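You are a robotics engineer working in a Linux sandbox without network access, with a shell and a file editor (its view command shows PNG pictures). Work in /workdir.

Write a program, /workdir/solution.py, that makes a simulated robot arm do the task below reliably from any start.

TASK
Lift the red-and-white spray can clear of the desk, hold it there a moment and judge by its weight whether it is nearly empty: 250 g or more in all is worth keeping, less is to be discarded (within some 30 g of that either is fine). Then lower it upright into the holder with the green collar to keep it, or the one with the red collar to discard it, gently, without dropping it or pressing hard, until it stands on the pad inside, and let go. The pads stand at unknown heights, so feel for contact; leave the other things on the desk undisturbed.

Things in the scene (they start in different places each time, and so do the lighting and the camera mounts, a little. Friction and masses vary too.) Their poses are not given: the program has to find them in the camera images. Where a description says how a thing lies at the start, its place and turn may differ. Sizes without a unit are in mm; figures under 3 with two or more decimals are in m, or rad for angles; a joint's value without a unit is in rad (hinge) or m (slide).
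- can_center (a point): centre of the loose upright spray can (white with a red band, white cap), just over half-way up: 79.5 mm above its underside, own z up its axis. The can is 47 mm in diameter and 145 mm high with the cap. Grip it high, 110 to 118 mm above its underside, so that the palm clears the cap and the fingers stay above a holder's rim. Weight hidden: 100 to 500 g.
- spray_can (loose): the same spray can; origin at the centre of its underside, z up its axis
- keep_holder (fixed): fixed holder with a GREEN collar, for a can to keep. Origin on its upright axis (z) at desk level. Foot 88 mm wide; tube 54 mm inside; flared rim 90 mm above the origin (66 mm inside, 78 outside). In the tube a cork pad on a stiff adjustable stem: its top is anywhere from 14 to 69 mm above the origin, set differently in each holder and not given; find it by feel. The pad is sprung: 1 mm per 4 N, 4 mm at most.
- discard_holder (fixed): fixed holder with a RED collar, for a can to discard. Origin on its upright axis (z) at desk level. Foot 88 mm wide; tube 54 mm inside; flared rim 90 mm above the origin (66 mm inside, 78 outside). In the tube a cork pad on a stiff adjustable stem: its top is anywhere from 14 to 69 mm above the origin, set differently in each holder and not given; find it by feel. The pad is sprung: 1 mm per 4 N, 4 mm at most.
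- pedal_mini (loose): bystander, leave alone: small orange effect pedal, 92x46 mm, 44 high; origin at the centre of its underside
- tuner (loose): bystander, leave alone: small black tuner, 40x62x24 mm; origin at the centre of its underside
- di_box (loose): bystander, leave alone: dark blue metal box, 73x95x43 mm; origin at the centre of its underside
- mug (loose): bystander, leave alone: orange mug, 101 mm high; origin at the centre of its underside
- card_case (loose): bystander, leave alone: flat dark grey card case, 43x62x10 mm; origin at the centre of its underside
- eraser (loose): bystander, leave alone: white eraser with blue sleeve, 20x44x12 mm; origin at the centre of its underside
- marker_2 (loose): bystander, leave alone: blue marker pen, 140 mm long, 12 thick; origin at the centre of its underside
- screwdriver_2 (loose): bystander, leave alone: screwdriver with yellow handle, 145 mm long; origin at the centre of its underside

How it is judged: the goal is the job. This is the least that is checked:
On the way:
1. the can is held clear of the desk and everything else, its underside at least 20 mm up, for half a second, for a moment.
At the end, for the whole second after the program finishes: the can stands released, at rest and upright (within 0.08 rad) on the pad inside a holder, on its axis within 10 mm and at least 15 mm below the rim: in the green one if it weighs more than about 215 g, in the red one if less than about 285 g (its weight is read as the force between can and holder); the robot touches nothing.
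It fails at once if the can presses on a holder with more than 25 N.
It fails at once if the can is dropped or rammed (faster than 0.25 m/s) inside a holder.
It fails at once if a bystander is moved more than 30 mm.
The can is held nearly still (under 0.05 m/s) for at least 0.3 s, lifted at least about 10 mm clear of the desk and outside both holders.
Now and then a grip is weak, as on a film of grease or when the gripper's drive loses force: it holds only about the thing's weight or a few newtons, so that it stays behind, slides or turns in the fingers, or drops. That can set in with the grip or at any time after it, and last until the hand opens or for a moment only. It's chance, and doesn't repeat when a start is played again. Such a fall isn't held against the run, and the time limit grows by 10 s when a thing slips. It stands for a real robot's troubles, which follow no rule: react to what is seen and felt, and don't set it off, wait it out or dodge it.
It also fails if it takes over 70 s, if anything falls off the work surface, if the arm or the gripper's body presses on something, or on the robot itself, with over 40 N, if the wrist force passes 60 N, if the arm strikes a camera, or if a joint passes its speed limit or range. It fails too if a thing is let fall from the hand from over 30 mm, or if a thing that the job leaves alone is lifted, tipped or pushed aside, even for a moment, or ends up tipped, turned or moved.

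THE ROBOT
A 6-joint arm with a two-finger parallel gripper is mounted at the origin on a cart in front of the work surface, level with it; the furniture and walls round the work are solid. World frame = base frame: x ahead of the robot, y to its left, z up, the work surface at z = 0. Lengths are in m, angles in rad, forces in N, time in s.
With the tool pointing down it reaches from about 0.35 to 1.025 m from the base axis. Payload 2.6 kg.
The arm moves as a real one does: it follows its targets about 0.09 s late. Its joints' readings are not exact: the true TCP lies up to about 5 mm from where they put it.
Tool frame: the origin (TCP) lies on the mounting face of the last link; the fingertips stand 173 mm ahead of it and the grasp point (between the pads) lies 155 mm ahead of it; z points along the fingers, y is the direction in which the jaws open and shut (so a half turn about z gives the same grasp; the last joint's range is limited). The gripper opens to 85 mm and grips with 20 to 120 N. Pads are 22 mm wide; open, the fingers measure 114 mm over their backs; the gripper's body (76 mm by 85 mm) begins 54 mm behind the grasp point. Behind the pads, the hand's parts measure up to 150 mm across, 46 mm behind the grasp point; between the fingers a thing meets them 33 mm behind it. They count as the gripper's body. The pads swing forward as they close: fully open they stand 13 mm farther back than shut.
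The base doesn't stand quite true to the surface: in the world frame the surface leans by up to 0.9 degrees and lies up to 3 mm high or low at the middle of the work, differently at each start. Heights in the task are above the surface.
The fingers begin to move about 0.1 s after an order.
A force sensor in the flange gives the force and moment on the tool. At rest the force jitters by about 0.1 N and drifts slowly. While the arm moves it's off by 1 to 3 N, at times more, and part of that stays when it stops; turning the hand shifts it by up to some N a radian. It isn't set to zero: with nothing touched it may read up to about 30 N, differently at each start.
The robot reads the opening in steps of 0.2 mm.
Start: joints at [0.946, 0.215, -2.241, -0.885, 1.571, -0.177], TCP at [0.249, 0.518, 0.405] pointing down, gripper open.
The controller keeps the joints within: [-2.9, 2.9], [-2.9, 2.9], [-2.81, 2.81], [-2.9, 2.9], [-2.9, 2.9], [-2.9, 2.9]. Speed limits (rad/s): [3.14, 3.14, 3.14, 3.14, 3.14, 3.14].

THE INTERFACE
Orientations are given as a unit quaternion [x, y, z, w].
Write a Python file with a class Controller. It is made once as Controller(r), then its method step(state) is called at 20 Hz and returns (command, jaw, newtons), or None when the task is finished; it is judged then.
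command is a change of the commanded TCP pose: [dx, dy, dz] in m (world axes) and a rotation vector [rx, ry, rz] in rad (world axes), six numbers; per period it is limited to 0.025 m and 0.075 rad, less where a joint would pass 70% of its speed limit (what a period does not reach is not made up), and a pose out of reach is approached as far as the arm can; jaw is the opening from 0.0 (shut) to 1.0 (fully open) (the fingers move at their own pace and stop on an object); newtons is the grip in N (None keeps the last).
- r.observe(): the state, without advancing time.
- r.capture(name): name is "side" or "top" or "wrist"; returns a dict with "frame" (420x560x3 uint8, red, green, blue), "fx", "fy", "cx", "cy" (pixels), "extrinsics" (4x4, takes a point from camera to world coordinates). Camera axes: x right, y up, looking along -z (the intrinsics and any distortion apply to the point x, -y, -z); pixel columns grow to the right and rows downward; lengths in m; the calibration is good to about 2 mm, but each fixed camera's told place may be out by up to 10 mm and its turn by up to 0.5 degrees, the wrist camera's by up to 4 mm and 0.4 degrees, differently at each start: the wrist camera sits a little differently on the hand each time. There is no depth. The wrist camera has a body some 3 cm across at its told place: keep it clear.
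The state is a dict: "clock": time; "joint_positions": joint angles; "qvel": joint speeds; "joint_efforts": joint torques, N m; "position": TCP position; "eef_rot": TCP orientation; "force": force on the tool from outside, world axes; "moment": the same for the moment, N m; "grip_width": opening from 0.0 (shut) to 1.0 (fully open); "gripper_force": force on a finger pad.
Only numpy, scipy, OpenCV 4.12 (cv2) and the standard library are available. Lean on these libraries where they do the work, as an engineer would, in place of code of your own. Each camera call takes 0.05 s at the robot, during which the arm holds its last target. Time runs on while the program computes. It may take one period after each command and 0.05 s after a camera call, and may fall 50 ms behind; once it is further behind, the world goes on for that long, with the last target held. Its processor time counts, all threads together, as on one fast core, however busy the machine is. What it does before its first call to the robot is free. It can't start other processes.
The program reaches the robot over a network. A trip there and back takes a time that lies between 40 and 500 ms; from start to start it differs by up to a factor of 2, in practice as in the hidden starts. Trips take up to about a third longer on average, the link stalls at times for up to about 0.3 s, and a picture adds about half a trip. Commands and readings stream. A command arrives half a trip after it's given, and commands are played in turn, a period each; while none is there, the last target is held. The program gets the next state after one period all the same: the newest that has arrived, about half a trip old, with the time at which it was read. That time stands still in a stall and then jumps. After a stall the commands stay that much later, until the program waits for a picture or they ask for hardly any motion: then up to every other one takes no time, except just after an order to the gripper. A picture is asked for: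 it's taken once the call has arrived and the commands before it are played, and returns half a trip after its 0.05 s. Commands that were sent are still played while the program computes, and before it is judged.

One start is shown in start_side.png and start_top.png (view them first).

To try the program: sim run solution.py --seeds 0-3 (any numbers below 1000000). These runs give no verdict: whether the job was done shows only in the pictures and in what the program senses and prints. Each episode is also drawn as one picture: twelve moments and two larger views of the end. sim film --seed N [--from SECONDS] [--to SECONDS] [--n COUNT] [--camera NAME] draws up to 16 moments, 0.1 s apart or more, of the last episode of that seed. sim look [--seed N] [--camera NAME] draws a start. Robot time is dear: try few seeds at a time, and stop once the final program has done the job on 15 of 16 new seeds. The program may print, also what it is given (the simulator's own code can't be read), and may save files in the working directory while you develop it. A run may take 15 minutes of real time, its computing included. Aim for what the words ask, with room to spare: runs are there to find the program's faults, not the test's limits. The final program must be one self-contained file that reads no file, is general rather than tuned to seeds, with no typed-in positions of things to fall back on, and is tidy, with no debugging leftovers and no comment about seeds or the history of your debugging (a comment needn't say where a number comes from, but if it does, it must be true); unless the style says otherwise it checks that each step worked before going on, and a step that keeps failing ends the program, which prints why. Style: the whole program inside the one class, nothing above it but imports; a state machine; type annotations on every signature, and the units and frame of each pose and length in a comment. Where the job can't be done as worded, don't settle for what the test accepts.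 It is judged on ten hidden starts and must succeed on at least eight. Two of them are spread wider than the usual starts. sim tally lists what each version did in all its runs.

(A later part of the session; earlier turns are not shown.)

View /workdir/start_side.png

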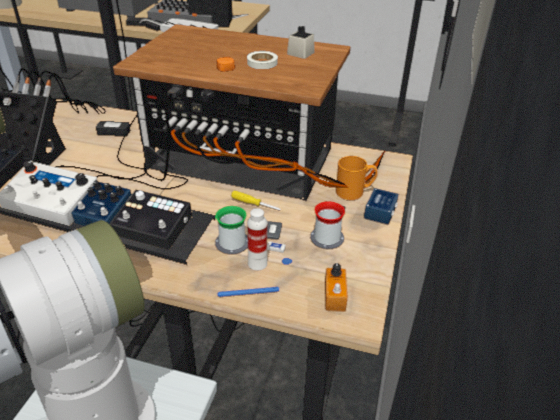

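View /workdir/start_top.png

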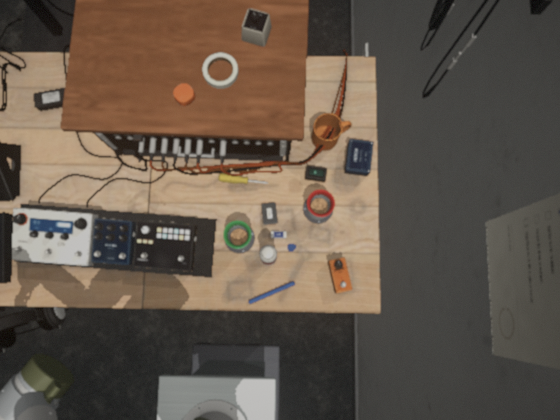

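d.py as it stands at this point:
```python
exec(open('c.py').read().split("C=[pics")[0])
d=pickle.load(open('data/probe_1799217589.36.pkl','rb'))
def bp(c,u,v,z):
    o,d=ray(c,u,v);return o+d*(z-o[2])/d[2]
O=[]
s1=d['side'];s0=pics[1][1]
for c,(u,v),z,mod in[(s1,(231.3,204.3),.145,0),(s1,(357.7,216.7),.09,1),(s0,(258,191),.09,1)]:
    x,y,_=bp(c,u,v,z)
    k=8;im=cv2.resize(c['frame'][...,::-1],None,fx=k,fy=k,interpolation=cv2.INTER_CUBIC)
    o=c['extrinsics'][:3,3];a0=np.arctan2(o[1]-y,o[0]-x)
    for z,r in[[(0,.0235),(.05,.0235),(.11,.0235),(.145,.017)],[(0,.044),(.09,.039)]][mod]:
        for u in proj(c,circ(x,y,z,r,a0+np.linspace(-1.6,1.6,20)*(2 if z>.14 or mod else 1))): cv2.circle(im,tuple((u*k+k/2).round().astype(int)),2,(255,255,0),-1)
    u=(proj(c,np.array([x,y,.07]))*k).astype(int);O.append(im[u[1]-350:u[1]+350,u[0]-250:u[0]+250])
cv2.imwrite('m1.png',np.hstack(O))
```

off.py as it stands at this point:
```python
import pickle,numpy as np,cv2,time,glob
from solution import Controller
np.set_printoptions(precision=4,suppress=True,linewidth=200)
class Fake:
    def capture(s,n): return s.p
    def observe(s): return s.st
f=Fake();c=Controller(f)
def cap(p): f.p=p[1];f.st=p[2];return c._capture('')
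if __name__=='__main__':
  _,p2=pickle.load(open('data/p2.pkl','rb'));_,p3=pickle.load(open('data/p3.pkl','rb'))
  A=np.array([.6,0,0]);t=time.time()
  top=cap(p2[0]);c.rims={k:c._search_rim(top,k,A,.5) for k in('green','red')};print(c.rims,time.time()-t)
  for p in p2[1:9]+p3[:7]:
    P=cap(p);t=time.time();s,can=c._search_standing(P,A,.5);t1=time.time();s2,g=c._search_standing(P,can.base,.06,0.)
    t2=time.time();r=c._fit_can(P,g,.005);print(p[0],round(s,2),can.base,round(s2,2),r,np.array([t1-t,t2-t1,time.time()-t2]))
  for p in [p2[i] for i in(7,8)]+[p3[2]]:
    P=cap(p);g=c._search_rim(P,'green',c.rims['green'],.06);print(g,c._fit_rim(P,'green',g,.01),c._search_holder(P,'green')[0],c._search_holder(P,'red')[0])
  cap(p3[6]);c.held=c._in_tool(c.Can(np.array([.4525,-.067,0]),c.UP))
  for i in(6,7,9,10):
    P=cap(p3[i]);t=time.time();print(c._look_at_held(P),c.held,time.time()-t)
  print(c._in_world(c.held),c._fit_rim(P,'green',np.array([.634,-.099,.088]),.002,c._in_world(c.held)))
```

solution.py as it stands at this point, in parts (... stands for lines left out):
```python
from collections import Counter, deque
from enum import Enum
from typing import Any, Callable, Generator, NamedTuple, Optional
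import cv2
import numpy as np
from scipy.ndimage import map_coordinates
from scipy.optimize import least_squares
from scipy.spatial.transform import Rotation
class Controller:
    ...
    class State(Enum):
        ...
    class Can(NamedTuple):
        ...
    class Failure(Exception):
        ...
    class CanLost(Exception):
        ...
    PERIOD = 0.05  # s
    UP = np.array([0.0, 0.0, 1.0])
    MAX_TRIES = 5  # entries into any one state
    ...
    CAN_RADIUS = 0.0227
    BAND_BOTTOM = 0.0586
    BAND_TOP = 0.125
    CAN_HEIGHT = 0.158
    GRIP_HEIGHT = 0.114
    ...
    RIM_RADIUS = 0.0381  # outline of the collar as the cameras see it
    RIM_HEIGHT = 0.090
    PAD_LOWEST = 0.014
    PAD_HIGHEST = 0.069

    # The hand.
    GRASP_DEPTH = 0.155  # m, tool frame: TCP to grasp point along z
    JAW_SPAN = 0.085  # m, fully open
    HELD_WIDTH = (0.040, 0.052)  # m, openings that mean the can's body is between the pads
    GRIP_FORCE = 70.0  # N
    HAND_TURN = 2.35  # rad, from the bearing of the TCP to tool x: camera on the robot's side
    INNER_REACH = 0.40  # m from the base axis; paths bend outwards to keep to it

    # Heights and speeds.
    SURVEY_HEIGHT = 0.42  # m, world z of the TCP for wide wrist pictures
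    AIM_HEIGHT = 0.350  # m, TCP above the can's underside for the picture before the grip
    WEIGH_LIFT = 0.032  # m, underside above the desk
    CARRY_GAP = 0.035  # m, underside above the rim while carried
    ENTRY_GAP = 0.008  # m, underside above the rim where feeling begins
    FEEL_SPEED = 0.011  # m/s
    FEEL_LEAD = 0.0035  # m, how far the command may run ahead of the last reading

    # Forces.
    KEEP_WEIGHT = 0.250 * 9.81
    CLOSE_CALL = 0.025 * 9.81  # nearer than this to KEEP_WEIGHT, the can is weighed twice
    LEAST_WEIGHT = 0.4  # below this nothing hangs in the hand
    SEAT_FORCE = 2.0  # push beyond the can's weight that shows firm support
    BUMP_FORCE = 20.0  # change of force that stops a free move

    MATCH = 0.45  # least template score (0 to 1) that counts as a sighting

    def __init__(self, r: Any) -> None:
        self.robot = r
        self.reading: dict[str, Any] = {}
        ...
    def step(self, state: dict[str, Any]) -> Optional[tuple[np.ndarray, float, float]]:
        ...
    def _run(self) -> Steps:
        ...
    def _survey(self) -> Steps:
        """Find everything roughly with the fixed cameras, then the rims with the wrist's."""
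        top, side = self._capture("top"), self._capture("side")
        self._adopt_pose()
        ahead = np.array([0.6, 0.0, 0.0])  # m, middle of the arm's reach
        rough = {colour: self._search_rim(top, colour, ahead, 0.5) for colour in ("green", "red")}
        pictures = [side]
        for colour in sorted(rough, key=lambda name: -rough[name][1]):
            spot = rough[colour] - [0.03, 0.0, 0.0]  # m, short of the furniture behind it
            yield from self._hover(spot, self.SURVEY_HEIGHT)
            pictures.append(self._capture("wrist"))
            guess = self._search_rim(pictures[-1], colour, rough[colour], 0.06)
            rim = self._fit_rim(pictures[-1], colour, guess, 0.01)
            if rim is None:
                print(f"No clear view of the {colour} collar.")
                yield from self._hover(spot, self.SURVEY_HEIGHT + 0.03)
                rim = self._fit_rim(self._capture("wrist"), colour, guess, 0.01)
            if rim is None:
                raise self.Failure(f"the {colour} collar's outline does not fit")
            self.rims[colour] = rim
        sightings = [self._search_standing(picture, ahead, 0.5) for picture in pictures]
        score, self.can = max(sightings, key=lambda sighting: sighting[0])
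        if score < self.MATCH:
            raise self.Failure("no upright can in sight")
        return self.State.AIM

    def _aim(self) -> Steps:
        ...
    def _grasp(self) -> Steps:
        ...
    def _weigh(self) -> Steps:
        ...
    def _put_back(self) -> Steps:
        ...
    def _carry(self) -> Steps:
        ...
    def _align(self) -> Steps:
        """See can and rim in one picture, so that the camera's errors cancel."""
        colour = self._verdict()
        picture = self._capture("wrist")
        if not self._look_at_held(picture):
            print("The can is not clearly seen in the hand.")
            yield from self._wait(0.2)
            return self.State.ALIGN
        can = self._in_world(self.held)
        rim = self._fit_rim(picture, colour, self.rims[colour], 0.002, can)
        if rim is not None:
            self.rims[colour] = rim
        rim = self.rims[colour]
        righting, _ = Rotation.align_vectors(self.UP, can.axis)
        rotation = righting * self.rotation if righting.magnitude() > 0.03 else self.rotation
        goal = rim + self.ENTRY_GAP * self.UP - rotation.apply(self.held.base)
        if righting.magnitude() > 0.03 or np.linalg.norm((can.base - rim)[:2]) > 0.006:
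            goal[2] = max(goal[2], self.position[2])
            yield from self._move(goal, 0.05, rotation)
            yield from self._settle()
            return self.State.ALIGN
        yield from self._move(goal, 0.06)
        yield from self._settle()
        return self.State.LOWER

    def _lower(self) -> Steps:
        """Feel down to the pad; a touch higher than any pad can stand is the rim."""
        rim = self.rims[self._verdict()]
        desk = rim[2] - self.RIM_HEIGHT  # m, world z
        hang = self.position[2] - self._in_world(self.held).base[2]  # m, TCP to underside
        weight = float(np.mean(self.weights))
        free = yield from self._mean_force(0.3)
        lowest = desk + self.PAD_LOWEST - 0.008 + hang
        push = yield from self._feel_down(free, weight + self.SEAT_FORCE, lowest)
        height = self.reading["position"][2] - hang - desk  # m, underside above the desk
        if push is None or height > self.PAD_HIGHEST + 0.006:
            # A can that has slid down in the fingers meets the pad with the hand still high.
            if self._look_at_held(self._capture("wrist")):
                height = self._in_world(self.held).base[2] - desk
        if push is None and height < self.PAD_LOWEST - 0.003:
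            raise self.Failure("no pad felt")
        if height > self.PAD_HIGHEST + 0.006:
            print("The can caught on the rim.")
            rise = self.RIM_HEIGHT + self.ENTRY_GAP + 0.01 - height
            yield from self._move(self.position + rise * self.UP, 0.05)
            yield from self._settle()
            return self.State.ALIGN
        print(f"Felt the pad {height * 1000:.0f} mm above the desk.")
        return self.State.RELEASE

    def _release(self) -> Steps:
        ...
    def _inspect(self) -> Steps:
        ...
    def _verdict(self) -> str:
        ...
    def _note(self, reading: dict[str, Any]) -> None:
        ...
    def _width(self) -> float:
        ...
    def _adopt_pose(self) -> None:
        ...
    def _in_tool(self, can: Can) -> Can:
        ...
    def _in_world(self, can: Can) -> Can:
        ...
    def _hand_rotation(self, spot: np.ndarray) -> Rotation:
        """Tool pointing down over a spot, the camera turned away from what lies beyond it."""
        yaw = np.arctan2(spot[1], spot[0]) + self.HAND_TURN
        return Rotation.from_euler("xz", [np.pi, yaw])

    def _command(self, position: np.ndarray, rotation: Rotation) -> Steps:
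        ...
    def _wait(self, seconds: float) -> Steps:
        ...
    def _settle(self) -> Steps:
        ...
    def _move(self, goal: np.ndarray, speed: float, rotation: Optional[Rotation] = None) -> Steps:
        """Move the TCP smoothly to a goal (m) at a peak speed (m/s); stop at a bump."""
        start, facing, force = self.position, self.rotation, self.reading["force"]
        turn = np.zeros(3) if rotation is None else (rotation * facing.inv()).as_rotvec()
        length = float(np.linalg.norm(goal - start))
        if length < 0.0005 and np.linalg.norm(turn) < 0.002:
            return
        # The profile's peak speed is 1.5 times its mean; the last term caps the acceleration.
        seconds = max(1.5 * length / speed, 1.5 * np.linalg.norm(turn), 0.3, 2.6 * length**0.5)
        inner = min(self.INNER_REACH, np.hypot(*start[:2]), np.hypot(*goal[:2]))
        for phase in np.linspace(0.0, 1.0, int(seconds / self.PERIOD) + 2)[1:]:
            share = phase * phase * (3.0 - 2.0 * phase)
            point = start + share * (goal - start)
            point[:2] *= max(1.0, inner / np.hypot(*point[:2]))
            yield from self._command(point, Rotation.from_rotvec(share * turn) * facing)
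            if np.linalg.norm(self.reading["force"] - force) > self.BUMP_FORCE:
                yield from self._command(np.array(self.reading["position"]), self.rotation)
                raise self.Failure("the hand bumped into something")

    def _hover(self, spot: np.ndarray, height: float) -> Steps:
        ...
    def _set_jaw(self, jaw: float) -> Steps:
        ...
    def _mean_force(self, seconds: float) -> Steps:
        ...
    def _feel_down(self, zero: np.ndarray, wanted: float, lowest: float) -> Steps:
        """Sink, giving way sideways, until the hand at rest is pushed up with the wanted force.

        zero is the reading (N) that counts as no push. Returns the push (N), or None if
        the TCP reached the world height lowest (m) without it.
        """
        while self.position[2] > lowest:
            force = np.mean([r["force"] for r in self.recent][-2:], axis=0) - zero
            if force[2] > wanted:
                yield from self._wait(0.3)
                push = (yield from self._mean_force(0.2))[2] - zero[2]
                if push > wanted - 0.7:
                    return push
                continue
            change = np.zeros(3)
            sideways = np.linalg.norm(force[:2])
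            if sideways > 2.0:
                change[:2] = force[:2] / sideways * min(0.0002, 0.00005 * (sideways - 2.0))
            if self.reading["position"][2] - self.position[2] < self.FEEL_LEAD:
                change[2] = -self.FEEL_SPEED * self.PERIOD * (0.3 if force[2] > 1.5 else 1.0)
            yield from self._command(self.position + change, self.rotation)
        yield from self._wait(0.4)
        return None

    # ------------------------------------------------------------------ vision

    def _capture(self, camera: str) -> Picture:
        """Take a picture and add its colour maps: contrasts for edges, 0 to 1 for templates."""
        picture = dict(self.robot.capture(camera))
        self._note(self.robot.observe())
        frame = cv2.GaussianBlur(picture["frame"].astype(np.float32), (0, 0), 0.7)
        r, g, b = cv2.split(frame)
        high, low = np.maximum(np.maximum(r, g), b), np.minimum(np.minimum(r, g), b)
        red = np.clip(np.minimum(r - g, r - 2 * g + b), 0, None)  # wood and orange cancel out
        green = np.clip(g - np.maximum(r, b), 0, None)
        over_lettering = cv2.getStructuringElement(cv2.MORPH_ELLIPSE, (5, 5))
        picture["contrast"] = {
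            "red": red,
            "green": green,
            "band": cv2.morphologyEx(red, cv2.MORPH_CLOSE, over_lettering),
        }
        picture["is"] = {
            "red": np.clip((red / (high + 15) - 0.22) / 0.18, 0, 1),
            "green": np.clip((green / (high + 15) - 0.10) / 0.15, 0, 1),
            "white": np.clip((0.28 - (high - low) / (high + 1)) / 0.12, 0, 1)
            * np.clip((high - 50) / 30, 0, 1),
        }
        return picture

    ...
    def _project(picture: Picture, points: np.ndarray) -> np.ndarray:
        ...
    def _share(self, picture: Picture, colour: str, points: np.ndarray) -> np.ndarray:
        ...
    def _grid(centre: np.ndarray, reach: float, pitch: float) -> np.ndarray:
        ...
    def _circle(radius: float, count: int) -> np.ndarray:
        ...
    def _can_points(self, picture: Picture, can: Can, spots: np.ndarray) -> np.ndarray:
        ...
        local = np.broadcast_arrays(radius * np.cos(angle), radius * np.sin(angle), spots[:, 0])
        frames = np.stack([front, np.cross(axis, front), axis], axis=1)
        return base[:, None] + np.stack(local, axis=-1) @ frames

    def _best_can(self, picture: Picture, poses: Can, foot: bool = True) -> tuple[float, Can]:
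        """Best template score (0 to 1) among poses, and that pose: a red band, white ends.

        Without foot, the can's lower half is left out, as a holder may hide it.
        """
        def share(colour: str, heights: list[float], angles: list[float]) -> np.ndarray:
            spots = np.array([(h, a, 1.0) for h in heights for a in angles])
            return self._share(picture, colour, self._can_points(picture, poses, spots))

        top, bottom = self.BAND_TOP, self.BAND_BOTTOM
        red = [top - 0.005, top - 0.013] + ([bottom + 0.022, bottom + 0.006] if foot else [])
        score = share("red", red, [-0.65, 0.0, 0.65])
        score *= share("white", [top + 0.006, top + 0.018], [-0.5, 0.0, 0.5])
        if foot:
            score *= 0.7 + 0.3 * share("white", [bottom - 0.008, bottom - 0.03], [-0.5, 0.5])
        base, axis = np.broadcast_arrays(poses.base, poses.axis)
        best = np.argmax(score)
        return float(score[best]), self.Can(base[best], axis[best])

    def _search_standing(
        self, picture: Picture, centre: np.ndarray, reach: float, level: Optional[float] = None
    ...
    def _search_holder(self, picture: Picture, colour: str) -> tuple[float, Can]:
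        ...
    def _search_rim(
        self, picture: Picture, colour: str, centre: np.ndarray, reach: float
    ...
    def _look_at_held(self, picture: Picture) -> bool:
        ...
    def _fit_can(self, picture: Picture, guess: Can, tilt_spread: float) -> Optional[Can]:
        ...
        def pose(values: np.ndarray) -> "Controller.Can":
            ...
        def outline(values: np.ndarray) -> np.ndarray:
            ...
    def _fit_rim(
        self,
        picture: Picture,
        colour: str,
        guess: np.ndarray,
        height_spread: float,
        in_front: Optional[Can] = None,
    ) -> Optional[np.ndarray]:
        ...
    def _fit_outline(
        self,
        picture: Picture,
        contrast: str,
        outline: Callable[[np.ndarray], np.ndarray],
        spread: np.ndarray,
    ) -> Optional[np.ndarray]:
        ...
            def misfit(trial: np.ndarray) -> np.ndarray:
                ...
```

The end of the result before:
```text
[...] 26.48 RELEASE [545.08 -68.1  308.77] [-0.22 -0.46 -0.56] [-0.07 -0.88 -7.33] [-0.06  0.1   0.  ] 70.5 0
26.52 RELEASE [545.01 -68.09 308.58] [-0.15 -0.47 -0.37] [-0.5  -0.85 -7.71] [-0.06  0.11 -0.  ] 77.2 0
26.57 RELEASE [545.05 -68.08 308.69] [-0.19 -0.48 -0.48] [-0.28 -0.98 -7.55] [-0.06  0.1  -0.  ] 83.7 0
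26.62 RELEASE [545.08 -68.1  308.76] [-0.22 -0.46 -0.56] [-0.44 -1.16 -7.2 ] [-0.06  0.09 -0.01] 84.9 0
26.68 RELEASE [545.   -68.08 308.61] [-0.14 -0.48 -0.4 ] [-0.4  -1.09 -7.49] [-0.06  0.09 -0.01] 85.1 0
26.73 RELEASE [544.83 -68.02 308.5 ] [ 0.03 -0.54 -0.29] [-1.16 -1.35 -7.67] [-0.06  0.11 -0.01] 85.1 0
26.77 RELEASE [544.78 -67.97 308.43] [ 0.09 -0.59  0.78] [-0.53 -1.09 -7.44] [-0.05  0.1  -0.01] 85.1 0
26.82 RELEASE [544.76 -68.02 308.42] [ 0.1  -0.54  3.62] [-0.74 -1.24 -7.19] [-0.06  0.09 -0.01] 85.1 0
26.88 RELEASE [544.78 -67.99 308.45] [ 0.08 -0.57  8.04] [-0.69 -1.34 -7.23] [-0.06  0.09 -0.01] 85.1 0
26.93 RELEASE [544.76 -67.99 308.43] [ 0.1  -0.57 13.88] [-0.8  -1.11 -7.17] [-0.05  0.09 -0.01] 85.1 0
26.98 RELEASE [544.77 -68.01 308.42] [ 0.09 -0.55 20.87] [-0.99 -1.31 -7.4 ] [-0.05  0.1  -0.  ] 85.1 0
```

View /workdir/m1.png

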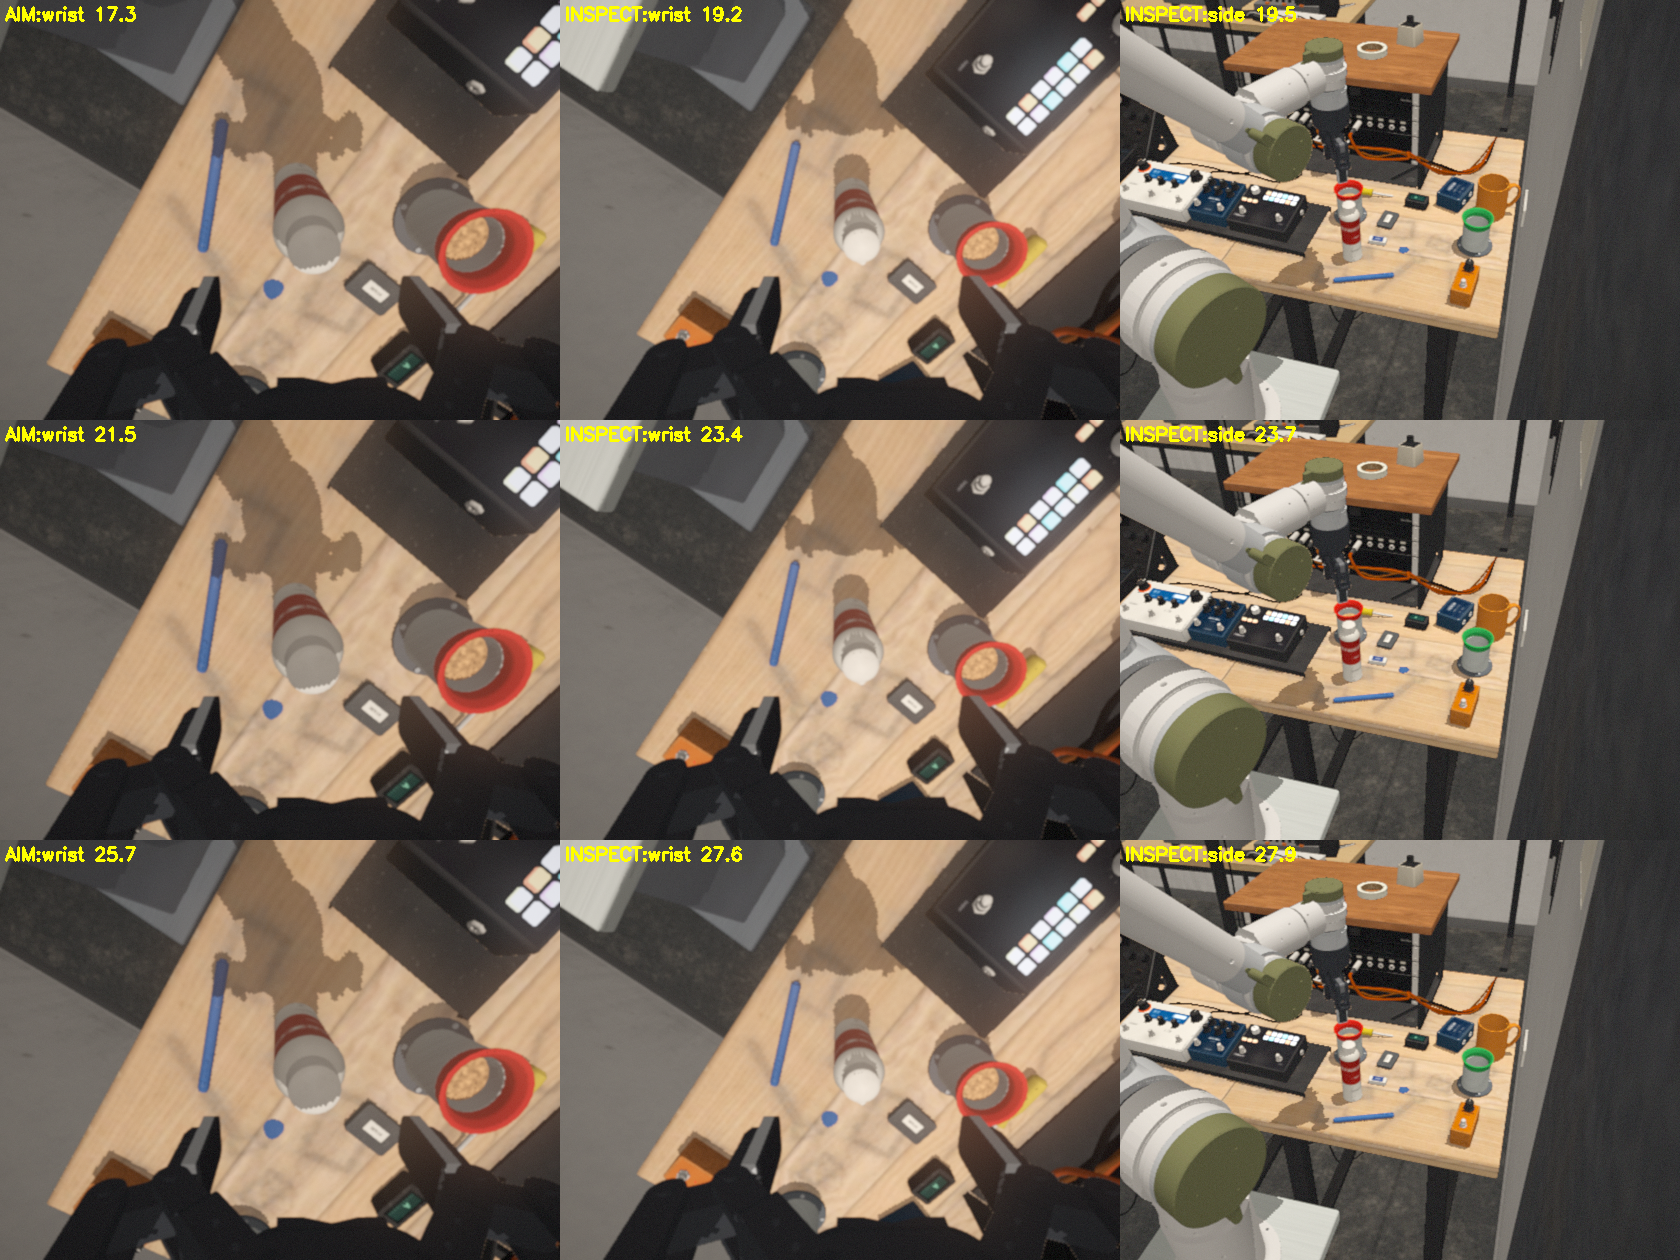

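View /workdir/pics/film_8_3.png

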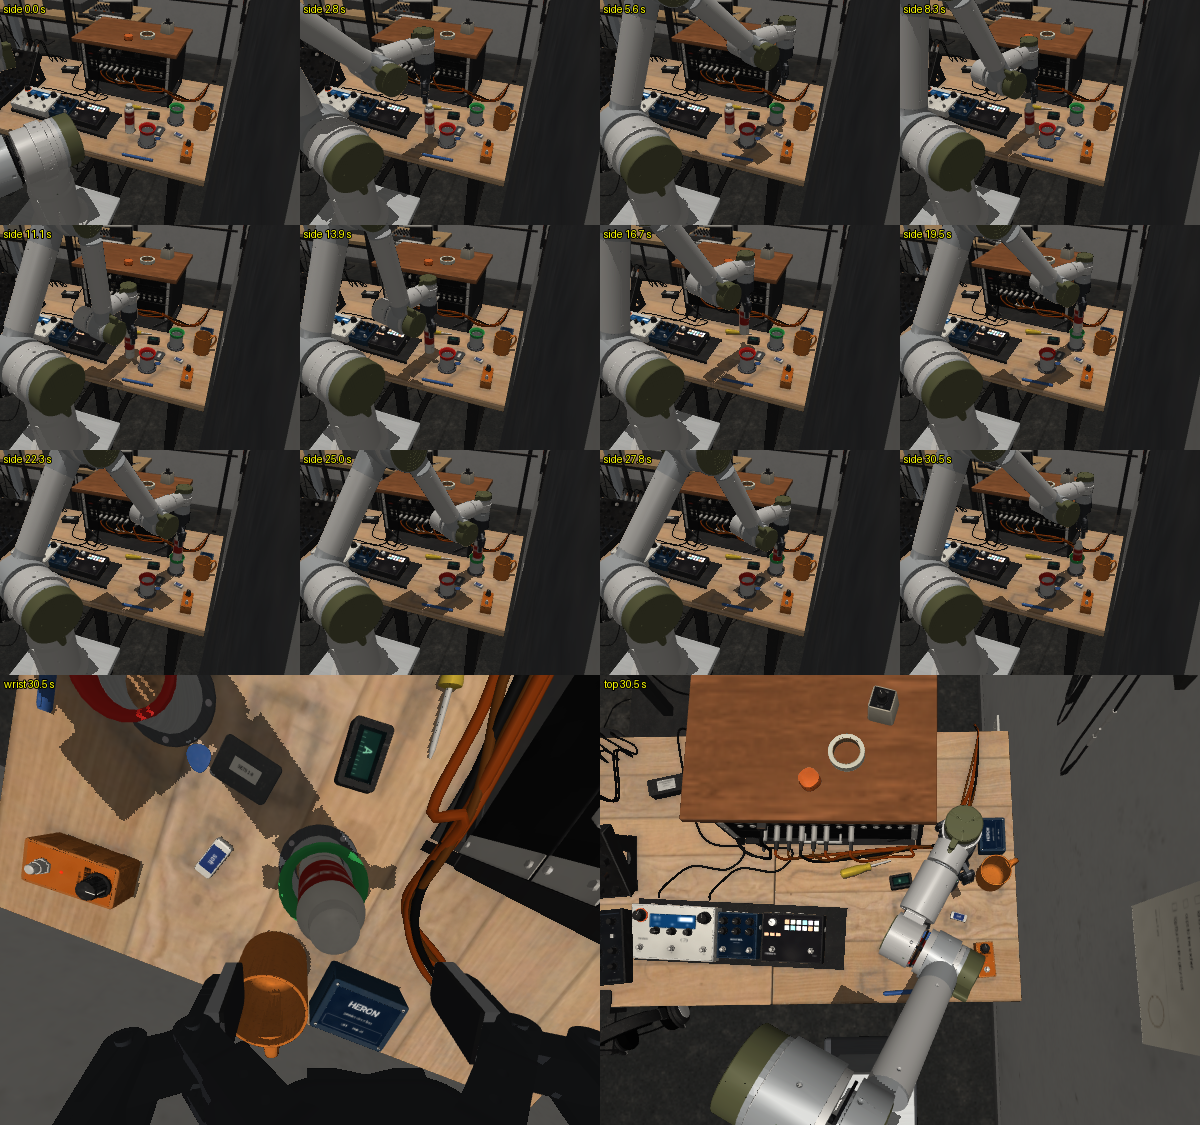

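```bash
cd /workdir; cat > d.py <<'E'
exec(open('c.py').read().split("C=[pics")[0])
import glob
def bp(c,u,v,z):
    o,d=ray(c,u,v);return o+d*(z-o[2])/d[2]
O=[]
for f in sorted(glob.glob('data/r_*')):
    _,P=pickle.load(open(f,'rb'));row=[]
    for c in(P[0][1],P[1][1]):
        im=c['frame'][...,::-1].copy()
        im=np.clip(im*1.4,0,255).astype(np.uint8)
        def line(a,b,col): cv2.line(im,*[tuple(proj(c,np.array(q)).round().astype(int)) for q in(a,b)],col,1)
        line([.735,-.215,.313],[.735,.3,.313],(0,255,0));line([.3,-.45,0],[1.04,-.45,0],(0,255,255))
        line([-.1,-.5,-.75],[2,-.5,-.75],(255,255,0))
        row.append(im)
    O.append(np.vstack(row))
cv2.imwrite('m1.png',np.hstack(O[:3]))
_,P=pickle.load(open('data/r_1799218521.53.pkl','rb'))
for i in(-3,-2): print(P[i][1]['frame'][170:240:4,295 if i==-3 else 292].tolist())
E
python3 d.py
```

View /workdir/m1.png

```text
shelf [ 0.7372 -0.2141  0.313 ]
[[131, 121, 110], [120, 94, 85], [106, 55, 44], [105, 52, 43], [118, 87, 76], [112, 74, 64], [102, 54, 42], [126, 109, 98], [140, 131, 118], [142, 133, 120], [147, 137, 124], [147, 136, 127], [148, 138, 126], [137, 127, 116], [130, 121, 111], [130, 121, 109], [150, 140, 130], [155, 145, 134]]
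[[149, 119, 90], [150, 120, 91], [152, 134, 117], [148, 135, 123], [145, 133, 120], [123, 72, 59], [121, 67, 52], [126, 84, 70], [128, 88, 77], [117, 71, 56], [161, 150, 137], [165, 154, 141], [161, 150, 137], [162, 150, 138], [146, 135, 122], [161, 150, 137], [228, 218, 205], [234, 224, 211]]
```

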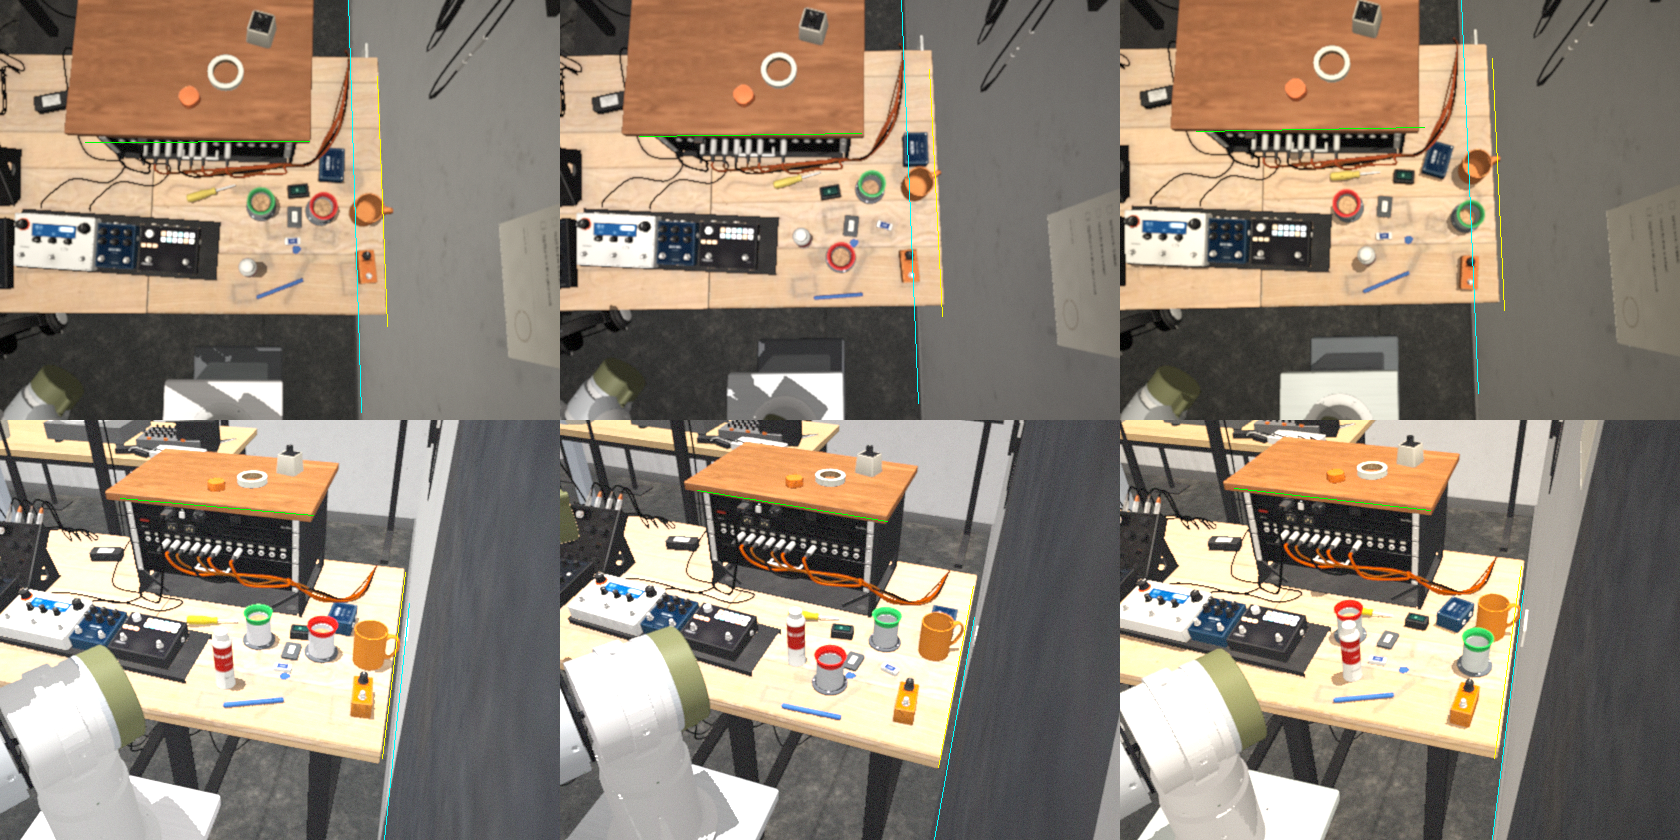

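```bash
cd /workdir; python3 - <<'E'
s=open('solution.py').read()
def rep(a,b):
    global s
    assert s.count(a)==1,a
    s=s.replace(a,b)
rep("""    HAND_TURN = 2.35  # rad, from the bearing of the TCP to tool x: camera on the robot's side
""","""    WRIST_OFFSET = 0.101  # m, sideways from the arm's plane to the TCP
    WRIST_LIMIT = 2.78  # rad, furthest the last joint is turned
""")
rep('''        """Tool pointing down over a spot, the camera turned away from what lies beyond it."""
        yaw = np.arctan2(spot[1], spot[0]) + self.HAND_TURN
        return Rotation.from_euler("xz", [np.pi, yaw])
''','''        """Tool pointing down over a spot, with the camera towards the robot if it can be.

        The hand's narrow side then faces the furniture behind the work.
        """
        yaw = max(-np.pi, self._base_angle(spot) - self.WRIST_LIMIT)
        return Rotation.from_euler("xz", [np.pi, yaw])

    def _base_angle(self, spot: np.ndarray) -> float:
        """Angle (rad) of the first joint with the tool pointing down over a spot."""
        return np.arctan2(spot[1], spot[0]) - np.arcsin(self.WRIST_OFFSET / np.hypot(*spot[:2]))
''')
rep("""        length = float(np.linalg.norm(goal - start))
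""","""        swing = self._base_angle(goal) - self._base_angle(start)
        if abs(self.reading["joint_positions"][5] + swing - turn[2]) > np.pi:
            turn *= 1.0 - 2 * np.pi / np.linalg.norm(turn)  # the way round the wrist can go
        length = float(np.linalg.norm(goal - start))
""")
rep("1.5 * np.linalg.norm(turn), 0.3","1.1 * np.linalg.norm(turn), 0.3")
rep("""            spot = rough[colour] - [0.03, 0.0, 0.0]  # m, short of the furniture behind it
""","""            spot = 0.95 * rough[colour]  # m, a little short of it and of what lies beyond
""")
rep("""        sightings = [self._search_standing(picture, ahead, 0.5) for picture in pictures]
        score, self.can = max(sightings, key=lambda sighting: sighting[0])
""","""        sightings = [self._search_standing(picture, ahead, 0.5) for picture in pictures]
        score, self.can = max(sightings, key=lambda sighting: sighting[0])
        for other_score, other in sightings[1:]:  # the wrist camera places it more exactly
            if other_score > self.MATCH and np.linalg.norm(other.base - self.can.base) < 0.04:
                self.can = other
""")
rep("np.clip((red / (high + 15) - 0.22) / 0.18, 0, 1)","np.clip(((red - (g - b).clip(0) / 2) / (high + 15) - 0.10) / 0.14, 0, 1)")
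rep("(green / (high + 15) - 0.10) / 0.15","(green / (high + 15) - 0.06) / 0.12")
rep("(0.28 - (high - low) / (high + 1)) / 0.12","(0.34 - (high - low) / (high + 1)) / 0.12")
rep("np.clip((high - 50) / 30, 0, 1)","np.clip((high - 40) / 30, 0, 1)")
s=s.replace("righting.magnitude() > 0.03","righting.magnitude() > 0.04")
rep("FEEL_SPEED = 0.011","FEEL_SPEED = 0.009");rep("FEEL_LEAD = 0.0035","FEEL_LEAD = 0.003")
rep("(0.3 if force[2] > 1.5 else 1.0)","(0.25 if force[2] > 1.2 else 1.0)")
rep("""        print(f"Felt the pad {height * 1000:.0f} mm above the desk.")
""","""        print(f"Felt the pad {height * 1000:.0f} mm above the desk.")
        if push is not None:
            yield from self._ease_off(free, push, weight)
""")
rep("""    # ------------------------------------------------------------------ vision
""",'''    def _ease_off(self, zero: np.ndarray, push: float, weight: float) -> Steps:
        """Rise until the pad bears little more than the can, or it would spring up on release."""
        for _ in range(3):
            if push < weight + 1.5:
                return
            rise = (push - weight) / self.SEAT_STIFFNESS
            yield from self._move(self.position + rise * self.UP, 0.01)
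            yield from self._wait(0.35)
            push = (yield from self._mean_force(0.15))[2] - zero[2]

    # ------------------------------------------------------------------ vision
''')
rep("""    BUMP_FORCE""","""    SEAT_STIFFNESS = 3300.0  # N/m, pad and arm together
    BUMP_FORCE""")
rep("if length < 0.0005 and","if length < 0.0003 and")
open('solution.py','w').write(s)
E
cat > off2.py <<'E'
from off import *
import sys
A=np.array([.6,0,0])
for fn in sorted(glob.glob('data/r_*'))[int(sys.argv[1]):]:
    _,P=pickle.load(open(fn,'rb'));top=cap(P[0]);c.rims={k:c._search_rim(top,k,A,.5) for k in('green','red')};print(fn)
    for p in P[1:7]:
        if p[0][:3] in('WEI','ALI'):continue
        Q=cap(p);s,can=c._search_standing(Q,A,.5);c.rims['x']=can.base;s2,can2=c._search_standing(Q,A,.5);del c.rims['x']
        print('  ',p[0],round(s,2),can.base,round(s2,2),can2.base,c._fit_can(Q,can,.005) if p[0][:3]=='AIM' else '',[round(c._search_holder(Q,k)[0],2) for k in c.rims])
E
python3 off2.py 0
```

```text
data/r_1799218516.28.pkl
   SURVEY:side 0.93 [ 0.441 -0.066  0.   ] 0.58 [ 0.486 -0.047 -0.03 ]  [0.0, 0.03]
   SURVEY:wrist 0.97 [ 0.453 -0.065  0.   ] 0.22 [ 0.67 -0.3  -0.03]  [0.0, 0.07]
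   SURVEY:wrist 0.15 [ 0.567 -0.28   0.   ] 0.33 [ 0.662 -0.31  -0.03 ]  [0.0, 0.21]
   AIM:wrist 1.0 [ 0.453 -0.066  0.   ] 0.02 [ 0.535  0.094 -0.03 ] Can(base=array([ 0.4528, -0.0664, -0.0006]), axis=array([0.0012, 0.0012, 1.    ])) [0.0, 0.0]
data/r_1799218521.39.pkl
   SURVEY:side 0.88 [ 0.51  -0.062  0.   ] 0.68 [ 0.558 -0.043 -0.03 ]  [0.0, 0.47]
   SURVEY:wrist 0.98 [ 0.513 -0.054  0.   ] 0.54 [ 0.511 -0.19  -0.03 ]  [0.0, 0.46]
   SURVEY:wrist 0.08 [ 0.773 -0.291  0.   ] 0.1 [ 0.408 -0.172 -0.03 ]  [0.0, 0.22]
   AIM:wrist 0.92 [ 0.513 -0.052  0.   ] 0.19 [ 0.47 -0.22 -0.03] Can(base=array([ 0.5158, -0.0532, -0.008 ]), axis=array([-0.0059,  0.002 ,  1.    ])) [0.0, 0.29]
data/r_1799218521.53.pkl
   SURVEY:side 0.99 [ 0.46  -0.091  0.   ] 0.47 [ 0.646 -0.031 -0.03 ]  [0.0, 0.33]
   SURVEY:wrist 0.86 [ 0.459 -0.083  0.   ] 0.18 [ 0.604 -0.082 -0.03 ]  [0.0, 0.14]
   SURVEY:wrist 0.02 [ 0.739 -0.293  0.   ] 0.01 [ 0.681 -0.281 -0.03 ]  [0.0, 0.0]
   AIM:wrist 0.77 [ 0.459 -0.084  0.   ] 0.26 [ 0.679 -0.054 -0.03 ] Can(base=array([ 0.4589, -0.0838, -0.0017]), axis=array([0.0066, 0.0003, 1.    ])) [0.0, 0.2]
   INSPECT:wrist 0.58 [ 0.459 -0.084  0.   ] 0.22 [ 0.691 -0.041 -0.03 ]  [0.0, 0.16]
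   INSPECT:side 0.98 [ 0.46  -0.091  0.   ] 0.46 [ 0.642 -0.038 -0.03 ]  [0.0, 0.27]
data/r_1799218521.58.pkl
   SURVEY:side 1.0 [ 0.505 -0.187  0.   ] 0.36 [ 0.57  -0.169 -0.03 ]  [0.0, 0.27]
   SURVEY:wrist 0.83 [ 0.496 -0.195  0.   ] 0.17 [ 0.452 -0.377 -0.03 ]  [0.0, 0.02]
   SURVEY:wrist 0.79 [ 0.498 -0.198  0.   ] 0.25 [ 0.506 -0.367 -0.03 ]  [0.0, 0.24]
   AIM:wrist 0.99 [ 0.497 -0.195  0.   ] 0.17 [ 0.546 -0.323 -0.03 ] Can(base=array([ 0.4979, -0.1971, -0.0074]), axis=array([-0.0008, -0.0017,  1.    ])) [0.0, 0.04]
   AIM:wrist 0.97 [ 0.497 -0.196  0.   ] 0.15 [ 0.534 -0.338 -0.03 ] Can(base=array([ 0.4982, -0.1973, -0.008 ]), axis=array([-0.0012, -0.0017,  1.    ])) [0.0, 0.23]
```

```bash
cd /workdir; python3 - <<'E'
s=open('solution.py').read()
def rep(a,b):
    global s
    assert s.count(a)==1,a
    s=s.replace(a,b)
rep("""        def share(colour: str, heights: list[float], angles: list[float]) -> np.ndarray:
            spots = np.array([(h, a, 1.0) for h in heights for a in angles])
""","""        def share(colour: str, heights: list, angles: list, radius: float = 1.0) -> np.ndarray:
            spots = np.array([(h, a, radius) for h in heights for a in angles])
""")
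rep("""[-0.5, 0.5])
        base""","""[-0.5, 0.5])
        else:
            score *= share("white", [self.CAN_HEIGHT], [-2.0, -1.0, 0.0, 1.0, 2.0], 0.4)
        base""")
rep("""Without foot, the can's lower half is left out, as a holder may hide it.""","""Without foot, the cap counts in place of the lower half, which a holder may hide.""")
open('solution.py','w').write(s)
E
python3 off2.py 0 | grep -o '\[[0-9., ]*\]$' | tr '\n' ' '; sh mkdev.sh; sim run dev.py --seeds 1,3,4,5,6,7
```

```text
[0.0, 0.02] [0.0, 0.0] [0.0, 0.16] [0.0, 0.0] [0.0, 0.27] [0.0, 0.38] [0.0, 0.04] [0.0, 0.02] [0.0, 0.32] [0.0, 0.05] [0.0, 0.0] [0.0, 0.01] [0.0, 0.14] [0.0, 0.12] [0.0, 0.12] [0.0, 0.0] [0.0, 0.13] [0.0, 0.0] [0.0, 0.0] seed 1: ran (39.33 s, 0.79 s of it while the program computed)
  peaks (forces smoothed over 0.04 s; joint_speed as a share of its limit): {'wrist_N': 9.83, 'joint_speed': 0.3}
  printed:
    0.0 SURVEY
       rim red [606.2 -30.2  86.7]
       rim green [ 573.  -364.3   85.2]
       stand 0.99 [463. -90.  -4.]
       stand 0.13 [756.  20.  -4.]
       stand 0.11 [ 478. -111.   -4.]
    7.8 AIM
       stand 0.88 [463. -83.  -4.]
       can (array([ 4.618e+02, -8.370e+01,  3.000e-01]), 'tool', array([  1.6,   6.5, 346. ]), array([-0.007,  0.002]))
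    10.5 GRASP
    14.7 WEIGH
       can (array([460.7, -85.7,  30.2]), 'tool', array([  1.2,  -2.4, 271.1]), array([-0.031, -0.   ]))
    Weighed 321 g.
    16.8 CARRY
       can (array([ 572.4, -364.2,  121.3]), 'tool', array([  1.7,  -2.3, 269. ]), array([-0.026, -0.002]))
       rim green [ 573.3 -363.5   84.3]
    20.2 ALIGN
    21.9 LOWER
    Felt the pad 18 mm above the desk.
    34.4 RELEASE
    36.8 INSPECT
       inholder red 0.0 [602. -34.   7.]
       inholder green 0.76 [ 575. -363.   12.]
    The can stands in the green holder.
    37.7 DONE
    /workdir/data/r_1799218738.69.pkl
       lower: peak z 9.5 side 7.6 end [ 0.1 -0.3 -0.1] maxq6 2.78
seed 3: ran (39.11 s, 0.98 s of it while the program computed)
  peaks (forces smoothed over 0.04 s; joint_speed as a share of its limit): {'wrist_N': 6.54, 'joint_speed': 0.26}
  printed:
    0.0 SURVEY
       rim red [ 466.  -157.7   81.8]
       rim green [ 664.5 -245.5   85.5]
       stand 0.89 [520. -58.  -6.]
       stand 0.99 [516. -53.  -6.]
       stand 1.0 [517. -51.  -6.]
    8.2 AIM
       stand 0.92 [515. -53.  -6.]
       can (array([516.1, -52.6,  -9. ]), 'tool', array([  1.1,  -1.6, 352.8]), array([0.007, 0.   ]))
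    10.9 GRASP
    15.1 WEIGH
       can (array([515.7, -52.6,  27.3]), 'tool', array([ 6.000e-01, -2.000e-01,  2.646e+02]), array([0.004, 0.002]))
    Weighed 475 g.
    17.2 CARRY
       can (array([ 664.3, -245.7,  119.7]), 'tool', array([8.000e-01, 1.000e-01, 2.644e+02]), array([0.005, 0.003]))
       rim green [ 663.9 -245.2   85.1]
    20.3 ALIGN
    21.9 LOWER
    Felt the pad 19 mm above the desk.
    34.4 RELEASE
    36.6 INSPECT
       inholder red 0.0 [ 462. -162.    2.]
       inholder green 1.0 [ 664. -245.    9.]
    The can stands in the green holder.
    37.5 DONE
    /workdir/data/r_1799218742.44.pkl
       lower: peak z 10.5 side 2.2 end [ 1.1 -0.3  2.5] maxq6 2.78
seed 4: ran (43.63 s, 0.64 s of it while the program computed)
  peaks (forces smoothed over 0.04 s; joint_speed as a share of its limit): {'wrist_N': 18.84, 'joint_speed': 0.29}
  printed:
    0.0 SURVEY
       rim green [ 600.9 -124.2   83.5]
       rim red [ 520.3 -247.6   86.7]
       stand 0.78 [443. -44.  -5.]
       stand 0.75 [443. -40.  -5.]
       stand 0.99 [444. -38.  -5.]
    7.6 AIM
       stand 0.97 [443. -41.  -5.]
       can (array([442.3, -41.1,  -4.3]), 'tool', array([  1.9,  -3.2, 349.4]), array([-0.006,  0.002]))
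    10.3 GRASP
    14.4 WEIGH
       can (array([441. , -41.9,  30.7]), 'tool', array([  1.4,  -0.5, 266.1]), array([-0.017,  0.005]))
    Weighed 257 g.
    16.6 PUT_BACK
    19.8 AIM
       stand 0.91 [445. -42.  -4.]
       can (array([444.5, -41.8,  -4.2]), 'tool', array([ -2.2,  -0.9, 350. ]), array([-0.006,  0.002]))
    21.5 GRASP
    25.7 WEIGH
       can (array([442.8, -42.5,  30.6]), 'tool', array([  2. ,  -0.8, 266.6]), array([-0.02 ,  0.008]))
    Weighed 243 g.
    27.8 CARRY
       can (array([ 520.3, -247.9,  121. ]), 'tool', array([  2. ,  -1.1, 266.7]), array([-0.019,  0.01 ]))
       rim red [ 520.1 -247.    86.3]
    30.6 ALIGN
    32.1 LOWER
    Felt the pad 63 mm above the desk.
    38.8 RELEASE
    41.0 INSPECT
       inholder green 0.0 [ 597. -128.    3.]
       inholder red 1.0 [ 524. -245.   52.]
    The can stands in the red holder.
    42.0 DONE
    /workdir/data/r_1799218752.86.pkl
       lower: peak z 9.2 side 2.9 end [ 1.7 -0.3  3.3] maxq6 2.78
seed 5: ran (33.13 s, 0.91 s of it while the program computed)
  peaks (forces smoothed over 0.04 s; joint_speed as a share of its limit): {'wrist_N': 6.64, 'joint_speed': 0.29}
  printed:
    0.0 SURVEY
       rim red [595.2 -40.8  84.6]
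       rim green [ 644.  -163.4   83.7]
       stand 0.94 [484. -58.  -6.]
       stand 0.26 [650. -62.  -6.]
       stand 0.96 [474. -59.  -6.]
    7.3 AIM
       stand 0.94 [472. -61.  -6.]
       can (array([473.5, -60.7,  -8.6]), 'tool', array([  1. ,  -1.8, 353.3]), array([ 0.001, -0.003]))
    10.1 GRASP
    14.2 WEIGH
       can (array([472.1, -59.6,  25.6]), 'tool', array([  1.6,   1.2, 266.7]), array([-0.011, -0.001]))
    Weighed 473 g.
    16.4 CARRY
       can (array([ 644. , -163. ,  117.2]), 'tool', array([  1.5,   1.3, 267.2]), array([-0.013, -0.002]))
       rim green [ 643.9 -162.7   82.9]
    19.4 ALIGN
    20.9 LOWER
    Felt the pad 65 mm above the desk.
    28.2 RELEASE
    30.6 INSPECT
       inholder red 0.22 [595. -39.  39.]
       inholder green 0.99 [ 648. -163.   47.]
    The can stands in the green holder.
    31.5 DONE
    /workdir/data/r_1799218737.22.pkl
       lower: peak z 9.9 side 2.7 end [ 0.9 -0.3  4.6] maxq6 2.78
seed 6: ran (38.16 s, 0.97 s of it while the program computed)
  peaks (forces smoothed over 0.04 s; joint_speed as a share of its limit): {'wrist_N': 6.54, 'joint_speed': 0.27}
  printed:
    0.0 SURVEY
       rim green [ 549.  -109.5   92.3]
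       rim red [ 630.1 -282.3   95.3]
       stand 0.99 [ 379. -338.    4.]
       stand 0.42 [ 365. -339.    4.]
       stand 0.27 [ 684. -279.    4.]
    7.9 AIM
       stand 0.93 [ 369. -338.    4.]
       can (array([ 370.2, -338.2,   -0.7]), 'tool', array([ 10.5,   0.7, 357.6]), array([-0.006, -0.005]))
    10.4 GRASP
    14.7 WEIGH
       can (array([ 368.2, -337.9,   37.2]), 'tool', array([  2.2,   0.6, 261.4]), array([-0.022,  0.005]))
    Weighed 412 g.
    16.9 CARRY
       can (array([ 549.1, -109.8,  126.8]), 'tool', array([  2.2,   0.6, 261.9]), array([-0.025,  0.006]))
       rim green [ 549.1 -108.9   91.9]
    20.2 ALIGN
    21.7 LOWER
    Felt the pad 19 mm above the desk.
    33.2 RELEASE
    35.6 INSPECT
       inholder green 1.0 [ 549. -109.   26.]
    The can stands in the green holder.
    36.5 DONE
    /workdir/data/r_1799218789.42.pkl
       lower: peak z 11.0 side 3.1 end [ 0.7 -0.3  3.1] maxq6 2.76
seed 7: ran (34.69 s, 0.53 s of it while the program computed)
  peaks (forces smoothed over 0.04 s; joint_speed as a share of its limit): {'wrist_N': 6.33, 'joint_speed': 0.29}
  printed:
    0.0 SURVEY
       rim red [617.  -35.8  89.9]
       rim green [ 571.3 -237.9   86.4]
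       stand 0.71 [ 459. -303.   -2.]
       stand 0.27 [662. -18.  -2.]
       stand 0.74 [ 462. -308.   -2.]
    7.5 AIM
       stand 0.92 [ 462. -309.   -2.]
       can (array([ 464.3, -308.3,  -10. ]), 'tool', array([-1.900e+00, -1.000e-01,  3.581e+02]), array([ 0.003, -0.003]))
    9.5 GRASP
    14.0 WEIGH
       can (array([ 462.3, -308.2,   27.4]), 'tool', array([ 2.100e+00, -2.000e-01,  2.636e+02]), array([-0.011, -0.006]))
    Weighed 330 g.
    16.1 CARRY
       can (array([ 570.7, -239.1,  123.7]), 'tool', array([  2.3,  -0.6, 261.1]), array([-0.003, -0.005]))
       rim green [ 570.8 -237.4   86.2]
    18.5 ALIGN
    20.0 LOWER
    Felt the pad 41 mm above the desk.
    29.9 RELEASE
    32.2 INSPECT
       inholder red 0.09 [619. -38.  18.]
       inholder green 1.0 [ 573. -237.   30.]
    The can stands in the green holder.
    33.1 DONE
    /workdir/data/r_1799218787.08.pkl
       lower: peak z 9.3 side 2.0 end [-0.2 -0.2 -0.2] maxq6 2.78
seed 1 drawn, picture: /workdir/pics/film_14_1.png
seed 3 drawn, picture: /workdir/pics/film_14_3.png
seed 4 drawn, picture: /workdir/pics/film_14_4.png
seed 5 drawn, picture: /workdir/pics/film_14_5.png
seed 6 drawn, picture: /workdir/pics/film_14_6.png
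seed 7 drawn, picture: /workdir/pics/film_14_7.png
6 run
```

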